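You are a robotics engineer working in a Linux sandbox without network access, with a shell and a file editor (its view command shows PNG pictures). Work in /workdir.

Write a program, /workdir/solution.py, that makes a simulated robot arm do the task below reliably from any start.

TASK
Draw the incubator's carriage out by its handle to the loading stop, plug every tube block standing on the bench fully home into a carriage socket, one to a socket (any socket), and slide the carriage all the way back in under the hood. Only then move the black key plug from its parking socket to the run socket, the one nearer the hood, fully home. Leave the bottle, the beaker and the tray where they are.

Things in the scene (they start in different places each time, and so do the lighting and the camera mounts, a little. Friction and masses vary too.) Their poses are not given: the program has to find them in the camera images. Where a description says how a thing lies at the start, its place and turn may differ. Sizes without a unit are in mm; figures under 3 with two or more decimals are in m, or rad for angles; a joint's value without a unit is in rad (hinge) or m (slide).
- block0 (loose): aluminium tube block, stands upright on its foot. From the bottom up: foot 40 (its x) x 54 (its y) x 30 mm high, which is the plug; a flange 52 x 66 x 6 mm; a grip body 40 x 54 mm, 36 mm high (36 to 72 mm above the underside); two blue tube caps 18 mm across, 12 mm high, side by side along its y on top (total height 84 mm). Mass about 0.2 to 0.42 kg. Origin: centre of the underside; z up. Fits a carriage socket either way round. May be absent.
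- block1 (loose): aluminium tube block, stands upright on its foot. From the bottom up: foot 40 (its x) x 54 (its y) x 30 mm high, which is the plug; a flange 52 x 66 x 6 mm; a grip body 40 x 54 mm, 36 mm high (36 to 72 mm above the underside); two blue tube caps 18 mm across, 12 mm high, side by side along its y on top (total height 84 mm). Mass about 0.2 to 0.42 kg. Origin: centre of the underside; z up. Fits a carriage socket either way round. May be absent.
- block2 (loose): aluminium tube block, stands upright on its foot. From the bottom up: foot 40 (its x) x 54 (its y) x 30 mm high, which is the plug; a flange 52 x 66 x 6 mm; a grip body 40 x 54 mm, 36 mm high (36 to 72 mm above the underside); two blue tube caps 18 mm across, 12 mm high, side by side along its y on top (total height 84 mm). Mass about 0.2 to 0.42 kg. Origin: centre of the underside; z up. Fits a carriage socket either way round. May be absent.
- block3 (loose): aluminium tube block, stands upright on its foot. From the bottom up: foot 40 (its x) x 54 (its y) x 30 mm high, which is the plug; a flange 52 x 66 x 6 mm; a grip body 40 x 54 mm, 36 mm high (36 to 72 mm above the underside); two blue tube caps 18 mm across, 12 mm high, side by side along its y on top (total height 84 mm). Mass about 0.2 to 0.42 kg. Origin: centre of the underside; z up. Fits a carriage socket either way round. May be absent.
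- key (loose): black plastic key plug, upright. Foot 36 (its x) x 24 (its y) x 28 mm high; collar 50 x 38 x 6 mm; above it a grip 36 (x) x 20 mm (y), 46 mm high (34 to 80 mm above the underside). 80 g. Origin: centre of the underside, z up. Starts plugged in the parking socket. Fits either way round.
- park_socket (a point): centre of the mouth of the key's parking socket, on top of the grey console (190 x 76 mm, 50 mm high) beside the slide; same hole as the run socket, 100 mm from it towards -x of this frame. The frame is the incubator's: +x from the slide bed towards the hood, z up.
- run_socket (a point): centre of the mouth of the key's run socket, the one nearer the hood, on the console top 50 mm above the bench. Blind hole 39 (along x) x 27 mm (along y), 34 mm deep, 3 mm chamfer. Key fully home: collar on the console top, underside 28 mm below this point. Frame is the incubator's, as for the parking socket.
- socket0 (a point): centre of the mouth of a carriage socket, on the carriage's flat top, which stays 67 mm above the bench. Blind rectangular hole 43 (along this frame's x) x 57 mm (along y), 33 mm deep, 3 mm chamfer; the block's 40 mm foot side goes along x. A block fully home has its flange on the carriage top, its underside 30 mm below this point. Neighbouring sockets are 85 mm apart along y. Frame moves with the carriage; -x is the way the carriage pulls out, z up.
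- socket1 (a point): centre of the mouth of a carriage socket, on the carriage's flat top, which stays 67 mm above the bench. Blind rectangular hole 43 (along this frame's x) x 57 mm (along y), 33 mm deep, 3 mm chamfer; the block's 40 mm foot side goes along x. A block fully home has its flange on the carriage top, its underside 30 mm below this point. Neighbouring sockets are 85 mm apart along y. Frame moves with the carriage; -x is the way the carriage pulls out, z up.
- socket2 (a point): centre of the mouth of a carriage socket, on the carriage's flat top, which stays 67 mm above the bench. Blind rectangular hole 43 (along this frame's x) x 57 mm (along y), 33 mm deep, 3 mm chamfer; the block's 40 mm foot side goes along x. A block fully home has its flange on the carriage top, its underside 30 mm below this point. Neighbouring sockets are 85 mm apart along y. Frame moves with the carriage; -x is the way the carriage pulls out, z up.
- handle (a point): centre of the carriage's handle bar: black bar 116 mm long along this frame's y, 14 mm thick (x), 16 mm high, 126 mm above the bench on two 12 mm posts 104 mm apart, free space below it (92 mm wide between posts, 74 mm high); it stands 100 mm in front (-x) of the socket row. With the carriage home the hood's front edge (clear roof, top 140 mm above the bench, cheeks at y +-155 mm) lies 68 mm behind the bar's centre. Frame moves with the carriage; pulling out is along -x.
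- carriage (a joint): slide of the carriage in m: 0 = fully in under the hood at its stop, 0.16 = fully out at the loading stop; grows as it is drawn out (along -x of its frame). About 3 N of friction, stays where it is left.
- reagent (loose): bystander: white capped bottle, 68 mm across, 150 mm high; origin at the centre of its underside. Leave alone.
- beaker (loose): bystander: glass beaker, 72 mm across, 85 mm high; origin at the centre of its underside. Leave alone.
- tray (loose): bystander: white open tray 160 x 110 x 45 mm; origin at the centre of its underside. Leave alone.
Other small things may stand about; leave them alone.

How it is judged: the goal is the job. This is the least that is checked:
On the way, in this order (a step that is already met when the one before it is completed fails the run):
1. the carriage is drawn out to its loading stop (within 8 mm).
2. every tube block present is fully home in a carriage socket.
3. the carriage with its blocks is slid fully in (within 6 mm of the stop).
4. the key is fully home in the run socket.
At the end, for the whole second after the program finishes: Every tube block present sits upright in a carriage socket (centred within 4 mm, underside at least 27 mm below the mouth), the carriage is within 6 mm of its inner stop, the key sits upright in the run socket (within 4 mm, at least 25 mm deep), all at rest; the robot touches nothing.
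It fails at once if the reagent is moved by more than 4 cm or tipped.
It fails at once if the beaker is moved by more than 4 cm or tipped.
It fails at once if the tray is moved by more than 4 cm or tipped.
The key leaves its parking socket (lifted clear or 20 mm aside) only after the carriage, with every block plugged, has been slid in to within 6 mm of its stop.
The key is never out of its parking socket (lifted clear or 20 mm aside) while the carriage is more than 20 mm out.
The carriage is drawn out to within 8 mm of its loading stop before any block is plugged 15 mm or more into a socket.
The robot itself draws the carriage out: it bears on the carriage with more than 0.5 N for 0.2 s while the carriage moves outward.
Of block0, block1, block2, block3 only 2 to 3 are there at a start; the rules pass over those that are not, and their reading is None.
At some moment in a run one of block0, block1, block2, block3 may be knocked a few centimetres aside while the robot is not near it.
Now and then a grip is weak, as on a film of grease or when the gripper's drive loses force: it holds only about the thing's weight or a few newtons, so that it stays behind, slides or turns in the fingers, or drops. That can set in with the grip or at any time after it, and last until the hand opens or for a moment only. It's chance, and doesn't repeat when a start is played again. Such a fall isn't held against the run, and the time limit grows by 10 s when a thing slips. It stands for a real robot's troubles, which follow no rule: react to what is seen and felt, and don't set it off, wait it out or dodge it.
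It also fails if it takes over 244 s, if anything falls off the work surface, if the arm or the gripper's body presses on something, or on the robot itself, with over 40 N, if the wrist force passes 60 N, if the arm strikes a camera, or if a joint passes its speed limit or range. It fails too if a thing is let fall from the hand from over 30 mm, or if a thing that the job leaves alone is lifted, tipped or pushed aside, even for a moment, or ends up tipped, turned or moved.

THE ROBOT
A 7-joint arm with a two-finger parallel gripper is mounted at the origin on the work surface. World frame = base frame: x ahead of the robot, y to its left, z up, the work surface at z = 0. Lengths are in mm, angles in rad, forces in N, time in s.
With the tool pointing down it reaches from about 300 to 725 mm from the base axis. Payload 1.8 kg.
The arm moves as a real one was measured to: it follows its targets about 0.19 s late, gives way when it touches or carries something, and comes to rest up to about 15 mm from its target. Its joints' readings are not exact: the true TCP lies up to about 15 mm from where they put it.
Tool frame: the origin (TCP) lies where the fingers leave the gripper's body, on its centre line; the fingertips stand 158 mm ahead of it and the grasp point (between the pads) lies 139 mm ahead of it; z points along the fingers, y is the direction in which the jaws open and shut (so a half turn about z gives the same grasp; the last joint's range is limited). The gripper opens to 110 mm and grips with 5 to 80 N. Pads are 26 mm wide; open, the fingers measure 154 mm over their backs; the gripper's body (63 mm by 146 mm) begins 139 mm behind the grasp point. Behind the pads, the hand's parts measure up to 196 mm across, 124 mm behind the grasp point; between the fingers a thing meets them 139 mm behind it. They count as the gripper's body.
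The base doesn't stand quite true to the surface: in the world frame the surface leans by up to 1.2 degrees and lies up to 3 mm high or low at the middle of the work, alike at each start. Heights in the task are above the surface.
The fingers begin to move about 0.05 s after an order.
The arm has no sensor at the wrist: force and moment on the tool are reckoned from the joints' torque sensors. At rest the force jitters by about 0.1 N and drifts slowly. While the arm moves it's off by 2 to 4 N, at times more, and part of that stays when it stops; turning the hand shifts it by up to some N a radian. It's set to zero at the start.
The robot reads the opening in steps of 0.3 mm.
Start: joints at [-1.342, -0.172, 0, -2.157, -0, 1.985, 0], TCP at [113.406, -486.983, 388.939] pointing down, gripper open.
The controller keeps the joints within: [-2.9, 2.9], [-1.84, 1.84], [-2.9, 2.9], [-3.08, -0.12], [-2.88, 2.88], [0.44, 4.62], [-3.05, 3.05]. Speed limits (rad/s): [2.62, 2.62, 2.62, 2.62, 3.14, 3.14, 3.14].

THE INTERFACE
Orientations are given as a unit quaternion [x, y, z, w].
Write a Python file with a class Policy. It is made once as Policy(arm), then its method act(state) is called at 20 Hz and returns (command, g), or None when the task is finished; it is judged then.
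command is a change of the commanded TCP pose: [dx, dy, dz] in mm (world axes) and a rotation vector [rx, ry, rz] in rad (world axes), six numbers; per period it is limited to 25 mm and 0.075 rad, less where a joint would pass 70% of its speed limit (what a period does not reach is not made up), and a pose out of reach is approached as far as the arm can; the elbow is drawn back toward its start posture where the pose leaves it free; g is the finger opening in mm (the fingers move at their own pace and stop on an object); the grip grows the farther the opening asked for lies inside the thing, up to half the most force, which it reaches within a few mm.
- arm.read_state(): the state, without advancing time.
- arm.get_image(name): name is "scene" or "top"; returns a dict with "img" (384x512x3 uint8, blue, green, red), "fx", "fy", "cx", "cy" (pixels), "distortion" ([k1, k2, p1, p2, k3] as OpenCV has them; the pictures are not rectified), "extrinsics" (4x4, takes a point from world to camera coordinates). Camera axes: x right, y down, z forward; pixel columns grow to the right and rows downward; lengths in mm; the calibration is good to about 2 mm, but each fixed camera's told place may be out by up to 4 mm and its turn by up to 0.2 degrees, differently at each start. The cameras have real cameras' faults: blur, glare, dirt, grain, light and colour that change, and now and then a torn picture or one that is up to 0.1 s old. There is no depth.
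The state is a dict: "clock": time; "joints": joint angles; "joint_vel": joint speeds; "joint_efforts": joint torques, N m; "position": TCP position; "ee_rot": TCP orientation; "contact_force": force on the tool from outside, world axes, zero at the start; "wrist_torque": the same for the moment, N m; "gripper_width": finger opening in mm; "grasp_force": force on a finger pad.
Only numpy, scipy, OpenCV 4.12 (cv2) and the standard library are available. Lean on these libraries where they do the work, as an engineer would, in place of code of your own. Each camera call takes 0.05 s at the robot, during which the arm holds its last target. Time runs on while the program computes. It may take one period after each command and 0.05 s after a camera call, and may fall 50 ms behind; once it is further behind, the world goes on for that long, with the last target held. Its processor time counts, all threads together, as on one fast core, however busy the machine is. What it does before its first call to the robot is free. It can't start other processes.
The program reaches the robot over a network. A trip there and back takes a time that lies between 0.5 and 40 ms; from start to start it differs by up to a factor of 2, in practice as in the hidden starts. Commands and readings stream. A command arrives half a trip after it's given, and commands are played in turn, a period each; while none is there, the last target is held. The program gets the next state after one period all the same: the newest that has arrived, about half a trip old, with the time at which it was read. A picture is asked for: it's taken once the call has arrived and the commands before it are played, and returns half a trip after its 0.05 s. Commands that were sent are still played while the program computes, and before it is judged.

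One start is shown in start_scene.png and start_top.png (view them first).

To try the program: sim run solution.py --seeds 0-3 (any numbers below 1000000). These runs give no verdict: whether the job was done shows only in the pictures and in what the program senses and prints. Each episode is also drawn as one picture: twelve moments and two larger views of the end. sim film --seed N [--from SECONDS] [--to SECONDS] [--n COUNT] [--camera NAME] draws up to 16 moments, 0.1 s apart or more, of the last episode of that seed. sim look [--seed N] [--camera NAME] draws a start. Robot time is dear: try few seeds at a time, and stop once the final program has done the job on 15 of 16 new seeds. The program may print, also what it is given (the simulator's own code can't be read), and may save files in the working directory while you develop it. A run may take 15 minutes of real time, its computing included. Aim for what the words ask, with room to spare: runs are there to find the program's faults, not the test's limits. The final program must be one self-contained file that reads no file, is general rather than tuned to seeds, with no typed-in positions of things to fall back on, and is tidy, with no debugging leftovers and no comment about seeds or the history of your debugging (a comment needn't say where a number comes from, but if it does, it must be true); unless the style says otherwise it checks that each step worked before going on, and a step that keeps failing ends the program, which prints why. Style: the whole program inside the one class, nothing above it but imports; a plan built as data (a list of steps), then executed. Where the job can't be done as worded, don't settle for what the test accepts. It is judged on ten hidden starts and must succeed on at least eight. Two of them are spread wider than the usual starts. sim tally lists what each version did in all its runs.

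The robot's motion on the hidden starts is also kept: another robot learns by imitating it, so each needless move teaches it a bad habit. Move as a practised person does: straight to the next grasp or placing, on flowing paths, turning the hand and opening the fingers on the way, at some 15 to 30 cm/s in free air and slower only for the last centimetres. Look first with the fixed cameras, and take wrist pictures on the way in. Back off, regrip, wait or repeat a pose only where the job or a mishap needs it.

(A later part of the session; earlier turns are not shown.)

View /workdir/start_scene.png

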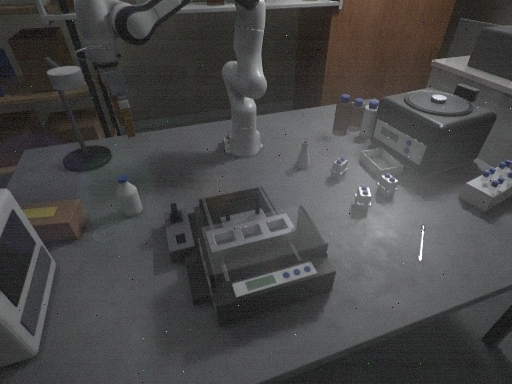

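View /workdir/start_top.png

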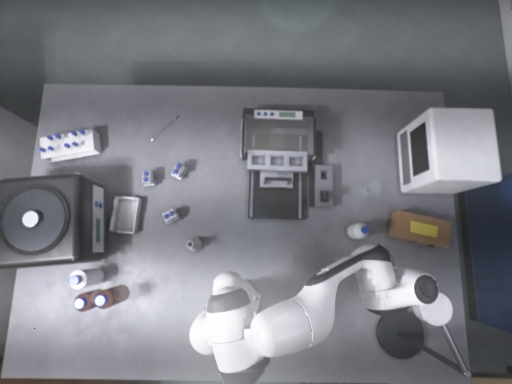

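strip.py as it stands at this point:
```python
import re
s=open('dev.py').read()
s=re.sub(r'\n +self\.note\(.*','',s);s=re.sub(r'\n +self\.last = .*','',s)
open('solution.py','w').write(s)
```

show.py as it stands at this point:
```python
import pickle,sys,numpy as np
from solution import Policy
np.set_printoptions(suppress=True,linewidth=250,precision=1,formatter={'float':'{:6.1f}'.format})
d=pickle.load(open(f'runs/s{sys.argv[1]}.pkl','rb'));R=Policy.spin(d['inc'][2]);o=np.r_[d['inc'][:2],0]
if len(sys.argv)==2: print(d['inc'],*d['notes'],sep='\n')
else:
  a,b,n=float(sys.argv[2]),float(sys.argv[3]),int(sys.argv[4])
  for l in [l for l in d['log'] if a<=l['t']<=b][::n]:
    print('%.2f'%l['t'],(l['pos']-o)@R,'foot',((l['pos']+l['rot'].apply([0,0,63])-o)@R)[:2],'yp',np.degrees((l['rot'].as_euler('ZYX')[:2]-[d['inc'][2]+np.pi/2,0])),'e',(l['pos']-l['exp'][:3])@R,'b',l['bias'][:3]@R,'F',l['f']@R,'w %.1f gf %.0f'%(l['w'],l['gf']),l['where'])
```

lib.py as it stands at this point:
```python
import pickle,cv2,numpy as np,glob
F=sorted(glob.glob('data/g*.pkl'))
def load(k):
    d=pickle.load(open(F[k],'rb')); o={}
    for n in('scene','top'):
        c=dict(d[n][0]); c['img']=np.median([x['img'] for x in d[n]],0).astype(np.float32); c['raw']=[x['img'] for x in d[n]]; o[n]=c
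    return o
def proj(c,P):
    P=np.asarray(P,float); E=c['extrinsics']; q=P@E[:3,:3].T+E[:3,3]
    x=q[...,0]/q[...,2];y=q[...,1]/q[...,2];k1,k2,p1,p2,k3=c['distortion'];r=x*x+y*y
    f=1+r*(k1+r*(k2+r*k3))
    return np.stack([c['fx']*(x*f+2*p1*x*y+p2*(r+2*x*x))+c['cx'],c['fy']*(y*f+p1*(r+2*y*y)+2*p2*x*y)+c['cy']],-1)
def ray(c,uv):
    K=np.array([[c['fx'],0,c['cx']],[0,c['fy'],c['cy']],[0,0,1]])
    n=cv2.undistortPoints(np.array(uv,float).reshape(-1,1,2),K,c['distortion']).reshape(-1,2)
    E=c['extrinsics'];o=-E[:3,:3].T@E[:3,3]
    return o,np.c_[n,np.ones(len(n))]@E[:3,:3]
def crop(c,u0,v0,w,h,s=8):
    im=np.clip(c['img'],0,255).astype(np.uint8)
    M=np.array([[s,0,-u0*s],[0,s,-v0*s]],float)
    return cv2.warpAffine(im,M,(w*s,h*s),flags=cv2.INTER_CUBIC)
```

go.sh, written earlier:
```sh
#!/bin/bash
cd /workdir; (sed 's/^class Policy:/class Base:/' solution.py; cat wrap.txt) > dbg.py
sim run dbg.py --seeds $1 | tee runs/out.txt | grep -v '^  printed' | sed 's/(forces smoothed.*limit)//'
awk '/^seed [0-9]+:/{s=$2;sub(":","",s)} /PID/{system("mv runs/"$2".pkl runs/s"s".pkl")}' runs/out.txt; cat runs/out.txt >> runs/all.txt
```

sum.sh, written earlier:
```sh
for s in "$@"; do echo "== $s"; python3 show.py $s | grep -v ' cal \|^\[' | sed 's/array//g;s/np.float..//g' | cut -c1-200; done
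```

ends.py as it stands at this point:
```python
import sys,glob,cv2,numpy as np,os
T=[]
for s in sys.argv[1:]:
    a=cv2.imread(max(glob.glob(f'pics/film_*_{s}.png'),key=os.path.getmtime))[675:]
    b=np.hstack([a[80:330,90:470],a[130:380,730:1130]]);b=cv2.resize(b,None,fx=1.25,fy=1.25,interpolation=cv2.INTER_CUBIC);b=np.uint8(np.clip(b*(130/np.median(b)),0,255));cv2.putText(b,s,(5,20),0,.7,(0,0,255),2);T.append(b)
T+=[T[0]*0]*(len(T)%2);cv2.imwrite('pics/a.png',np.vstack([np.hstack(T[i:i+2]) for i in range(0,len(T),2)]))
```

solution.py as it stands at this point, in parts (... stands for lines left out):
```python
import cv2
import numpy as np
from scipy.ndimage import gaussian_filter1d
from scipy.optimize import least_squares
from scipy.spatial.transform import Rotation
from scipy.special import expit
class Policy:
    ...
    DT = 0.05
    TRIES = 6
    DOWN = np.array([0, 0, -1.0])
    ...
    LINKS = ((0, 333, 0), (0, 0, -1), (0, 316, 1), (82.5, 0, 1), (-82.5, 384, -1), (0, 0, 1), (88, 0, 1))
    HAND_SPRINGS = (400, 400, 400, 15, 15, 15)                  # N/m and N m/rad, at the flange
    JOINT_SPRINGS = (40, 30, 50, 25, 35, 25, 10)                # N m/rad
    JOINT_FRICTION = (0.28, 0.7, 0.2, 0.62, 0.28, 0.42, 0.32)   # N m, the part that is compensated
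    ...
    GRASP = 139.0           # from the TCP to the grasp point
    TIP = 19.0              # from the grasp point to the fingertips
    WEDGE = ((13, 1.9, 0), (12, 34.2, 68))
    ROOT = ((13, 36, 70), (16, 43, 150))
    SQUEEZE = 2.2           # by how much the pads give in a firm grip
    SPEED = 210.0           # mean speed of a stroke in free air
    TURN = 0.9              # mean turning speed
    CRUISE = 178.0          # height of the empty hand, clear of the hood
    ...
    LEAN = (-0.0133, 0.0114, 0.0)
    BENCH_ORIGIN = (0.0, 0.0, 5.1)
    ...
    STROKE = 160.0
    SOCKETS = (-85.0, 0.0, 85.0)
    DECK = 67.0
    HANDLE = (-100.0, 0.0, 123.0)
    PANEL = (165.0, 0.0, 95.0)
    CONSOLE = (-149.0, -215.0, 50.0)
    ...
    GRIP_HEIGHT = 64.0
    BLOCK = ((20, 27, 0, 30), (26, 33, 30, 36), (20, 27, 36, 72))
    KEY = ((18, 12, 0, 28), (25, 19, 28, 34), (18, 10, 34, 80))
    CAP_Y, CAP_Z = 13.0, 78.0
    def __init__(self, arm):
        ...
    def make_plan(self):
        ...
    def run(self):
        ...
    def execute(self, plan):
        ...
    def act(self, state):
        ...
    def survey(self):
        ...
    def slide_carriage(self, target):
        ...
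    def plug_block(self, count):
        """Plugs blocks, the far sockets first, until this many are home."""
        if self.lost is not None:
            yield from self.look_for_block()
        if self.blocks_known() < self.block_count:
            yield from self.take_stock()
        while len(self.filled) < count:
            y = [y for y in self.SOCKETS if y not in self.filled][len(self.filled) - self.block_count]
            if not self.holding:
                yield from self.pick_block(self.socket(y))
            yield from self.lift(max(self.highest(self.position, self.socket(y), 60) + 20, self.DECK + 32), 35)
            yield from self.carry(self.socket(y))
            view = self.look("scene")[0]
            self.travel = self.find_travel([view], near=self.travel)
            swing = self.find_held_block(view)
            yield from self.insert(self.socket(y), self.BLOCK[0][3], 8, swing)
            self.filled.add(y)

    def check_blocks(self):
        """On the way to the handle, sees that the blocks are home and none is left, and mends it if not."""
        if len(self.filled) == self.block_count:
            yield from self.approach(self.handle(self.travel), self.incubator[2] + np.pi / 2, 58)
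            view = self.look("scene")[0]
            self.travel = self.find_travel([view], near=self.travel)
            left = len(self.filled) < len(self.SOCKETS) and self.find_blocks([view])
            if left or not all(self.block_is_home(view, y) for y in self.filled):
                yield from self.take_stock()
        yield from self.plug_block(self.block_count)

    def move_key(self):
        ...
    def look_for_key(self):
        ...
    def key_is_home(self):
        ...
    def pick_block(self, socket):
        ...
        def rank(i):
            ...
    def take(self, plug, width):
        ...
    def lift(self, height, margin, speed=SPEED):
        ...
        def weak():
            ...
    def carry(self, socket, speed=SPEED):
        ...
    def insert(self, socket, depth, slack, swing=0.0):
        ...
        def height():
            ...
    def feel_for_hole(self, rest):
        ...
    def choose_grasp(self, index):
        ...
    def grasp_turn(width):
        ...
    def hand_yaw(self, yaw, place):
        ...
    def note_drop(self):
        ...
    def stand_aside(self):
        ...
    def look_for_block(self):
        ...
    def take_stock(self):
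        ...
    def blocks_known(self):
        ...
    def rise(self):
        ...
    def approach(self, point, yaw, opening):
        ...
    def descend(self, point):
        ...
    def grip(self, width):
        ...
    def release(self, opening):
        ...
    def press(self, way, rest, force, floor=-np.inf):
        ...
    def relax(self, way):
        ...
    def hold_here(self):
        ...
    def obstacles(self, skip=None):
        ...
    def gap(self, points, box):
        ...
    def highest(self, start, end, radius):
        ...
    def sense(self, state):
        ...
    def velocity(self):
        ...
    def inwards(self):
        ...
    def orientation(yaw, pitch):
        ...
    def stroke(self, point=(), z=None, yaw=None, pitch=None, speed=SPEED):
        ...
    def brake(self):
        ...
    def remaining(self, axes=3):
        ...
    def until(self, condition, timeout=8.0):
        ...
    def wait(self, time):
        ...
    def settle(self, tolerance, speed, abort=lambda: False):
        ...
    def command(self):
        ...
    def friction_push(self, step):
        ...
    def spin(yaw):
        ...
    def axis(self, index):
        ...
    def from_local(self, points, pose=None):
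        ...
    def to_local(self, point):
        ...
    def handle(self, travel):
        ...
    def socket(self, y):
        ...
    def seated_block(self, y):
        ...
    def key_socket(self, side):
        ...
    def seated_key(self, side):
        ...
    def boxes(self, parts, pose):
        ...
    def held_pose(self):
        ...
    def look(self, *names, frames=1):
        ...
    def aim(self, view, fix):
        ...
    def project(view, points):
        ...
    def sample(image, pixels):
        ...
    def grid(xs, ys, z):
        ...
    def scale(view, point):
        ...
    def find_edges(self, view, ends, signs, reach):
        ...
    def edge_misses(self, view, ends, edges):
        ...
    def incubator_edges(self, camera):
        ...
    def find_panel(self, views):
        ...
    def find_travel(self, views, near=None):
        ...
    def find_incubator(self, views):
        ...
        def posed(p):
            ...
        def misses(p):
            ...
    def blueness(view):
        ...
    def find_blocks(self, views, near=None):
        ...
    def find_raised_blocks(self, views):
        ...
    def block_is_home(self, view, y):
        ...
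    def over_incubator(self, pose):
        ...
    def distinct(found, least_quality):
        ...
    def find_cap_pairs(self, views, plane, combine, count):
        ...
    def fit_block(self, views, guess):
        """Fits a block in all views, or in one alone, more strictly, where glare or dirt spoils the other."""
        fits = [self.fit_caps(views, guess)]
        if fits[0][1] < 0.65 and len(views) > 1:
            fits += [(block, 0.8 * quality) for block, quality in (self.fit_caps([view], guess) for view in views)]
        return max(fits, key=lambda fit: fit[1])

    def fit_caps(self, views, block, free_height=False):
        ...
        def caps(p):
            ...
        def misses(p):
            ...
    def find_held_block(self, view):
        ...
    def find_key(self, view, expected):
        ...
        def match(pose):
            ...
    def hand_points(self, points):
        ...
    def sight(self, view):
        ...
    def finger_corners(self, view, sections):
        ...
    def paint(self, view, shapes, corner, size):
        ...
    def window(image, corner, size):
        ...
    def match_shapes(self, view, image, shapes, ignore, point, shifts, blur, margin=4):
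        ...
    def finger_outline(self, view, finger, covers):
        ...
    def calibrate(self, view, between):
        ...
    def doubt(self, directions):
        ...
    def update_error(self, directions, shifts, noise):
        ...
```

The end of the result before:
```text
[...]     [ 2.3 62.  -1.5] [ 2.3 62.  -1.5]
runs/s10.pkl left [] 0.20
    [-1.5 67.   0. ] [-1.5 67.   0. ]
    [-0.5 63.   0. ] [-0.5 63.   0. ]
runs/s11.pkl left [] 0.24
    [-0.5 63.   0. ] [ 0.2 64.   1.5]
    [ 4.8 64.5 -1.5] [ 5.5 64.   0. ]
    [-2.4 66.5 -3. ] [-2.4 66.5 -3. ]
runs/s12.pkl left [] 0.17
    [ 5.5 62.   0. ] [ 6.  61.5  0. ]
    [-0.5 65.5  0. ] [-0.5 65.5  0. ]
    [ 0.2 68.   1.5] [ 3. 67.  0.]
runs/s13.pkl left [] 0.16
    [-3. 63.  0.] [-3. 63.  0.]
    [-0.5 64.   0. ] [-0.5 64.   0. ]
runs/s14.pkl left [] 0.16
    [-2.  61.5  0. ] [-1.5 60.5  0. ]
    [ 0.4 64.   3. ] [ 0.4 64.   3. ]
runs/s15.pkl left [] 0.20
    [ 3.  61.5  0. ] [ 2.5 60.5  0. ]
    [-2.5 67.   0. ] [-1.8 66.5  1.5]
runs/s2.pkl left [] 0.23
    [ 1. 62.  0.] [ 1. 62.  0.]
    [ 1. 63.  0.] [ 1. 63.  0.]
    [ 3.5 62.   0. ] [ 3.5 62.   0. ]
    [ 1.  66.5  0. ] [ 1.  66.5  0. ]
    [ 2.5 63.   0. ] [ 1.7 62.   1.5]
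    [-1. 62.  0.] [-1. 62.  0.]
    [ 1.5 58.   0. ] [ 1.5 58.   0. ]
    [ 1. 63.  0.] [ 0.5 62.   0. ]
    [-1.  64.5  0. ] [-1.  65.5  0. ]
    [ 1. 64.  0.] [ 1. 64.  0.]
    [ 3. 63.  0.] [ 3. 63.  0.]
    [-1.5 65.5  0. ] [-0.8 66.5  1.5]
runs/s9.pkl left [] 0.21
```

```bash
cd /workdir && sed -i 's/if fits\[0\]\[1\] < 0.65 and len(views) > 1:/if 0.25 < fits[0][1] < 0.65 and len(views) > 1:/' dev.py && cp dev.py solution.py && ./go.sh 101 "[\"D'insert' in w and z<85\"]"; sh sum.sh 101; python3 strip.py
```

```text
seed 101: ran (38.74 s, 1.13 s of it while the program computed)
  peaks : {'wrist_N': 16.57, 'joint_speed': 0.33}
    0.1 s, look at the bench: ok
    7.9 s, draw the carriage out: ok
    14.4 s, plug block 1: it slipped out of the fingers
    20.1 s, plug block 1: it slipped out of the fingers
    27.7 s, plug block 1: the plug stopped 16 mm short of home
    31.2 s, plug block 1: the plug stopped 9 mm short of home
    34.3 s, plug block 1: the plug stopped 18 mm short of home
    37.4 s, plug block 1: the plug stopped 16 mm short of home
    giving up: could not plug block 1 in 6 tries
    PID 1346 dq [ 5.6  3.5  5.6 -6.5  2.3 -3.1 -0. ] [-1.2  0.7 -0.3]
seed 101 drawn, picture: /workdir/pics/film_88_101.png
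1 run
== 101
7.55 touch [-7.5]
7.90 travel 158.67070532286715 -7.475984005385795
9.30 relook [ 1.3 -1.4  0.   3.2]
14.10 held [-1.1  0.  64.6] {'score': 0.83, 'was': ([ 0.9,  0. , 63.6]), 'caps': ([  0.9,   0. , -16.4]), 'side': -2.0, 'swing': 0.0, 'edge': 6.2} travel 160.4
14.10 INJECT D'insert' in w and z<85
16.51 check [0. 0. 0.] -2.0895701613454776e-08
16.51 check [0. 0. 0.] -8.14611056387804e-08
16.51 check [0. 0. 0.] 7.276240276965495e-08
16.51 stock [([583.7, 404.7,   0. ,   0.8]), ([470.2, 506.6,   0. ,   0.2]), ([ 594.2, -114.8,   47.5,    0.1])] set()
19.62 WEAK 28 38.080000000000005 plug_block/lift/until
19.67 WEAK 26 38.352 plug_block/lift/until
21.67 check [0. 0. 0.] -5.980829564933288e-08
21.67 check [0. 0. 0.] 4.288228039328601e-08
21.67 check [0. 0. 0.] 4.7738930142315894e-08
21.67 stock [([583.7, 404.7,   0. ,   0.8]), ([470.3, 506.7,   0. ,   0.2]), ([ 594.5, -114.8,   47.5,    0.1])] set()
26.03 held [-21.9   0.   67.4] {'score': 0.83, 'was': ([-0.7,  0. , 64. ]), 'caps': ([ -1.7,   0. , -12. ]), 'side': -4.5, 'swing': -0.195, 'edge': 6.9} travel 160.4
26.58 entry [-0.5 10.   2. ] 17
27.48 pressed short 15.8 at [ -0.4  -4.7 -14.2] [-159.9  -97.9  123.2]
28.64 held [-10.9   0.   73.4] {'score': 0.72, 'was': ([-21.9,   0. ,  67.4]), 'caps': ([-7.9,  0. , -7.6]), 'side': -3.0, 'swing': 0.0, 'edge': 4.7} travel 160.1
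29.79 entry [-0.4  2.3  3.8] 3
31.04 pressed short 9.0 at [ -0.7  -3.5 -21. ] [-160.1  -98.8  119.5]
32.19 held [-2.9  0.  69.4] {'score': 0.84, 'was': ([-10.9,   0. ,  73.4]), 'caps': ([ -0.9,   0. , -11.6]), 'side': -2.0, 'swing': 0.0, 'edge': 4.2} travel 160.3
33.09 entry [-1.5  1.7  3. ] 14
34.14 pressed short 17.7 at [  0.2  -3.3 -12.3] [-159.4  -90.2  124.2]
35.34 held [-20.4   0.   67.1] {'score': 0.82, 'was': ([-2.9,  0. , 69.4]), 'caps': ([ -0.9,   0. , -12.6]), 'side': -5.0, 'swing': -0.18, 'edge': 6.6} travel 160.5
36.19 entry [-1.6  2.8  4. ] 12
37.24 pressed short 15.5 at [ -0.3  -7.2 -14.5] [-160.   -99.3  122.3]
```

```bash
cd /workdir && cp runs/s101.pkl keep/jam101.pkl; python3 show.py 101 18.8 20.1 2 | cut -c1-200;python3 show.py 101 25.9 28.8 2 | cut -c1-200; python3 - <<'EOF'
import pickle,numpy as np,cv2
from solution import Policy
from lib import crop
d=pickle.load(open('runs/s101.pkl','rb'));p=Policy(None);p.incubator=d['inc'];p.travel=160;c=p.socket(-85)+[0,0,40];T=[]
for sh in d['shots']:
  if sh['who'] in('take_stock','plug_block','take') and sh['state']['clock']>12:
    for v in sh['views']:
      a=crop(v,*(p.project(v,c).round()-30),60,60,6);cv2.putText(a,'%.1f %s'%(sh['state']['clock'],sh['who']),(3,15),0,.5,(0,0,255));T.append(a)
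T+=[T[0]*0]*(-len(T)%4);cv2.imwrite('pics/a.png',np.vstack([np.hstack(T[i:i+4]) for i in range(0,len(T),4)]))
EOF
```

View /workdir/pics/a.png

```text
18.82 [-161.6 -113.6  111.0] foot [-162.4 -113.9] yp [-175.3   -0.1] e [   0.5    1.0   -0.5] b [   2.9   -0.0    1.9] F [  -0.8    0.2    0.6] w 69.9 gf 0 plug_block/pick_block/take/descend/settle/un
18.92 [-161.4 -113.5  106.3] foot [-162.3 -113.7] yp [-175.3   -0.1] e [   0.7    1.1   -5.1] b [   2.8   -0.3    2.9] F [  -0.8    0.6    0.9] w 69.9 gf 0 plug_block/pick_block/take/descend/settle/un
19.02 [-161.3 -113.6  106.2] foot [-162.2 -113.8] yp [-175.3   -0.1] e [   0.8    1.0   -5.2] b [   2.6   -0.5    3.9] F [  -1.3    0.7    1.2] w 69.9 gf 0 plug_block/pick_block/take/descend/settle/un
19.12 [-161.1 -113.8  106.9] foot [-161.9 -114.0] yp [-175.3   -0.1] e [   1.0    0.8   -4.5] b [   2.4   -0.7    4.7] F [  -1.1    0.4    0.2] w 69.9 gf 0 plug_block/pick_block/take/descend/settle/un
19.22 [-160.6 -114.2  108.5] foot [-161.3 -114.4] yp [-175.3   -0.2] e [   1.5    0.4   -3.0] b [   2.2   -0.7    5.0] F [  -1.4    0.4   -0.2] w 69.9 gf 0 plug_block/pick_block/take/grip/until
19.32 [-160.0 -114.6  110.4] foot [-160.5 -114.9] yp [-175.3   -0.2] e [   2.1   -0.0   -1.1] b [   2.2   -0.7    5.0] F [  -1.1    1.0   -0.5] w 60.9 gf 0 plug_block/pick_block/take/grip/until
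19.42 [-159.8 -114.9  111.6] foot [-160.2 -115.2] yp [-175.3   -0.3] e [   2.4   -0.3    0.1] b [   2.2   -0.7    5.0] F [  -1.6    1.0   -2.3] w 37.8 gf 39 plug_block/pick_block/take/grip/wait/until
19.52 [-160.1 -115.1  112.2] foot [-160.5 -115.4] yp [-175.4   -0.3] e [  -0.0   -0.0  -51.5] b [  -0.1   -0.5    9.1] F [  -0.5    0.9   -2.4] w 37.8 gf 39 plug_block/lift/until
19.67 [-159.8 -115.1  112.7] foot [-160.1 -115.4] yp [-175.4   -0.3] e [   0.3    0.0  -51.1] b [  -0.1   -0.5    7.9] F [   0.8    1.6   -2.8] w 38.4 gf 26 plug_block/lift/until
19.77 [-158.5 -115.4  114.4] foot [-158.7 -115.8] yp [-175.4   -0.3] e [   1.7   -0.3  -49.3] b [  -0.5   -0.4    7.6] F [  -0.3    1.2   -2.6] w 38.1 gf 25 plug_block/lift/until
19.87 [-158.1 -115.7  118.7] foot [-158.4 -116.0] yp [-175.4   -0.3] e [   2.7  -29.7  -45.0] b [  -0.9   -0.3    7.8] F [  -0.0    0.8   -3.9] w 37.8 gf 25 plug_block/carry/until
19.97 [-158.1 -116.0  127.7] foot [-158.5 -116.4] yp [-175.5   -0.3] e [   2.8  -30.1  -26.0] b [  -1.1   -0.1    8.0] F [  -0.3    1.2   -3.5] w 37.0 gf 25 plug_block/carry/settle/until
20.07 [-158.8 -115.2  140.6] foot [-159.3 -115.6] yp [-176.1   -0.3] e [   1.9  -19.8  -87.4] b [  -1.2    0.2    0.3] F [  -0.2   -1.1   -2.1] w 32.6 gf 5 plug_block/take_stock/stand_aside/until
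25.93 [-163.3  -86.0  152.6] foot [-164.1  -86.2] yp [-179.9   -0.1] e [  -2.5   -0.4   -0.4] b [   0.4   -1.0    8.3] F [   0.5    1.4   -2.3] w 37.8 gf 39 plug_block/carry/settle/until
26.08 [-163.5  -87.1  152.6] foot [-164.3  -87.3] yp [-180.1   -0.2] e [  -3.9    6.1    3.1] b [   1.0   -0.6    8.4] F [   0.7    1.6   -2.0] w 37.8 gf 39 plug_block/insert
26.18 [-163.4  -87.0  152.5] foot [-164.2  -87.3] yp [-180.1   -0.3] e [  -3.8    6.2    6.5] b [   1.6   -0.5    8.3] F [  -0.0    1.3   -2.2] w 37.8 gf 39 plug_block/insert
26.28 [-162.2  -93.0  152.1] foot [-163.2  -96.6] yp [-179.7   -3.3] e [  -2.7    0.2    9.6] b [   1.9    0.1    8.0] F [  -0.4   -0.1   -3.4] w 37.8 gf 39 plug_block/insert
26.38 [-160.1  -95.7  150.1] foot [-161.2 -103.9] yp [-179.6   -7.5] e [  -0.6   -2.5    9.9] b [   1.9    1.1    7.4] F [   0.2    0.6   -2.5] w 37.8 gf 39 plug_block/insert
26.48 [-159.4  -88.8  144.9] foot [-160.5  -99.0] yp [-179.9   -9.3] e [   0.1    4.4    7.0] b [   1.8    0.2    7.1] F [   0.9    0.8   -3.2] w 37.8 gf 39 plug_block/insert
26.58 [-160.0  -83.2  139.4] foot [-161.3  -94.1] yp [-180.1   -9.9] e [  -0.5   10.0    3.7] b [   1.8   -1.1    7.1] F [   1.5    1.3   -3.0] w 37.8 gf 39 plug_block/insert
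26.68 [-160.7  -83.4  135.8] foot [-161.9  -94.4] yp [-180.1  -10.1] e [  -1.2    9.8    3.6] b [   1.8   -1.1    7.1] F [   2.0    2.1   -3.2] w 37.8 gf 39 plug_block/insert
26.78 [-160.4  -87.7  134.1] foot [-161.5  -98.9] yp [-180.3  -10.2] e [  -0.8    5.4    5.4] b [   1.8   -1.1    7.1] F [   1.8    2.0   -2.9] w 37.8 gf 39 plug_block/insert
26.88 [-160.5  -91.9  132.2] foot [-161.5 -103.2] yp [-180.5  -10.4] e [  -1.0    1.3    7.0] b [   1.8   -1.1    7.1] F [   1.6    1.7   -2.4] w 37.8 gf 39 plug_block/insert
26.98 [-160.5  -93.6  129.5] foot [-161.5 -105.0] yp [-180.5  -10.5] e [  -1.0   -0.4    9.3] b [   1.8   -1.1    7.1] F [   1.4    1.2   -1.7] w 37.8 gf 39 plug_block/insert/press
27.08 [-160.4  -93.6  126.0] foot [-161.4 -105.1] yp [-180.4  -10.5] e [  -0.9   -0.4   10.8] b [   1.8   -1.1    7.1] F [   1.3    1.6   -1.7] w 37.8 gf 39 plug_block/insert/press
27.18 [-159.9  -95.3  124.7] foot [-160.7 -107.0] yp [-180.3  -10.7] e [  -0.4   -2.1   13.2] b [   1.8   -1.1    7.1] F [  -0.2    1.3    2.5] w 37.8 gf 39 plug_block/insert/press
27.28 [-160.0  -96.3  124.0] foot [-160.7 -108.1] yp [-180.3  -10.8] e [  -0.4   -3.1   14.9] b [   1.8   -1.1    7.1] F [  -0.0    1.2    5.2] w 37.8 gf 39 plug_block/insert/press
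27.38 [-159.9  -97.2  123.5] foot [-160.6 -109.1] yp [-180.3  -10.9] e [  -0.4   -4.0   15.3] b [   1.8   -1.1    7.1] F [  -0.4    0.6    6.2] w 37.8 gf 39 plug_block/insert/press
27.48 [-159.9  -97.9  123.2] foot [-160.5 -109.9] yp [-180.2  -11.0] e [   0.0    0.0    0.0] b [   1.8   -1.1    0.0] F [  -0.9    0.7    6.3] w 37.8 gf 39 plug_block/insert/relax/wait/until
27.58 [-160.0  -98.5  123.0] foot [-160.5 -110.5] yp [-180.2  -11.0] e [  -0.0   -0.5   -0.2] b [   1.8   -1.1    0.0] F [  -0.8    1.1    5.7] w 37.8 gf 39 plug_block/insert/relax/wait/until
27.68 [-160.0  -99.5  123.5] foot [-160.5 -111.5] yp [-180.1  -11.0] e [   0.0    0.0  -43.0] b [   1.9    0.7   -0.8] F [  -0.7    1.3    1.1] w 37.8 gf 39 plug_block/lift/until
27.78 [-160.1 -100.2  123.5] foot [-160.7 -112.3] yp [-180.0  -11.1] e [  -0.1   -0.8  -42.9] b [   2.0    1.1   -1.1] F [   0.1    1.1   -0.4] w 37.8 gf 39 plug_block/lift/until
27.88 [-160.1 -100.3  123.5] foot [-160.7 -112.4] yp [-179.9  -11.1] e [   0.3   -6.9  -35.9] b [   2.0    1.2   -0.7] F [   0.2    1.4   -0.6] w 37.8 gf 39 plug_block/carry/settle/until
27.98 [-160.2 -100.1  124.6] foot [-160.9 -112.2] yp [-179.9  -11.1] e [   0.1   -6.7  -34.8] b [   2.0    1.3   -0.0] F [   0.6    0.1   -4.7] w 37.8 gf 39 plug_block/carry/settle/until
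28.08 [-160.0  -98.2  128.5] foot [-160.7 -110.4] yp [-179.7  -11.2] e [   0.4   -4.8  -30.9] b [   2.0    1.5    0.8] F [  -0.0   -0.9   -5.3] w 37.8 gf 39 plug_block/carry/settle/until
28.18 [-159.2  -95.3  135.7] foot [-159.9 -107.7] yp [-179.6  -11.3] e [   1.2   -1.9  -23.7] b [   1.8    1.6    1.9] F [  -0.5   -0.3   -4.8] w 37.8 gf 39 plug_block/carry/settle/until
28.28 [-158.3  -93.5  144.3] foot [-159.0 -106.0] yp [-179.5  -11.5] e [   2.0   -0.1  -15.0] b [   1.4    1.6    3.4] F [   0.2    0.0   -4.7] w 37.8 gf 39 plug_block/carry/settle/until
28.38 [-158.1  -93.0  151.0] foot [-158.5 -105.7] yp [-179.5  -11.6] e [   2.3    0.4   -8.4] b [   0.9    1.6    5.1] F [   0.4    0.5   -4.4] w 37.8 gf 39 plug_block/carry/settle/until
28.48 [-158.6  -93.2  154.4] foot [-159.1 -105.9] yp [-179.6  -11.6] e [   1.7    0.2   -5.0] b [   0.5    1.6    6.3] F [  -0.0    0.3   -4.6] w 37.8 gf 39 plug_block/carry/settle/until
28.58 [-159.8  -93.3  155.8] foot [-160.4 -106.0] yp [-179.7  -11.6] e [  -0.4    2.0   -1.8] b [   0.4    1.6    7.1] F [   0.8    0.1   -5.3] w 37.8 gf 39 plug_block/insert
28.74 [-160.2  -93.2  155.9] foot [-160.8 -105.8] yp [-179.8  -11.6] e [  -0.8    2.1    1.7] b [   0.4    1.5    8.0] F [   1.1    0.1   -5.0] w 37.8 gf 39 plug_block/insert
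```

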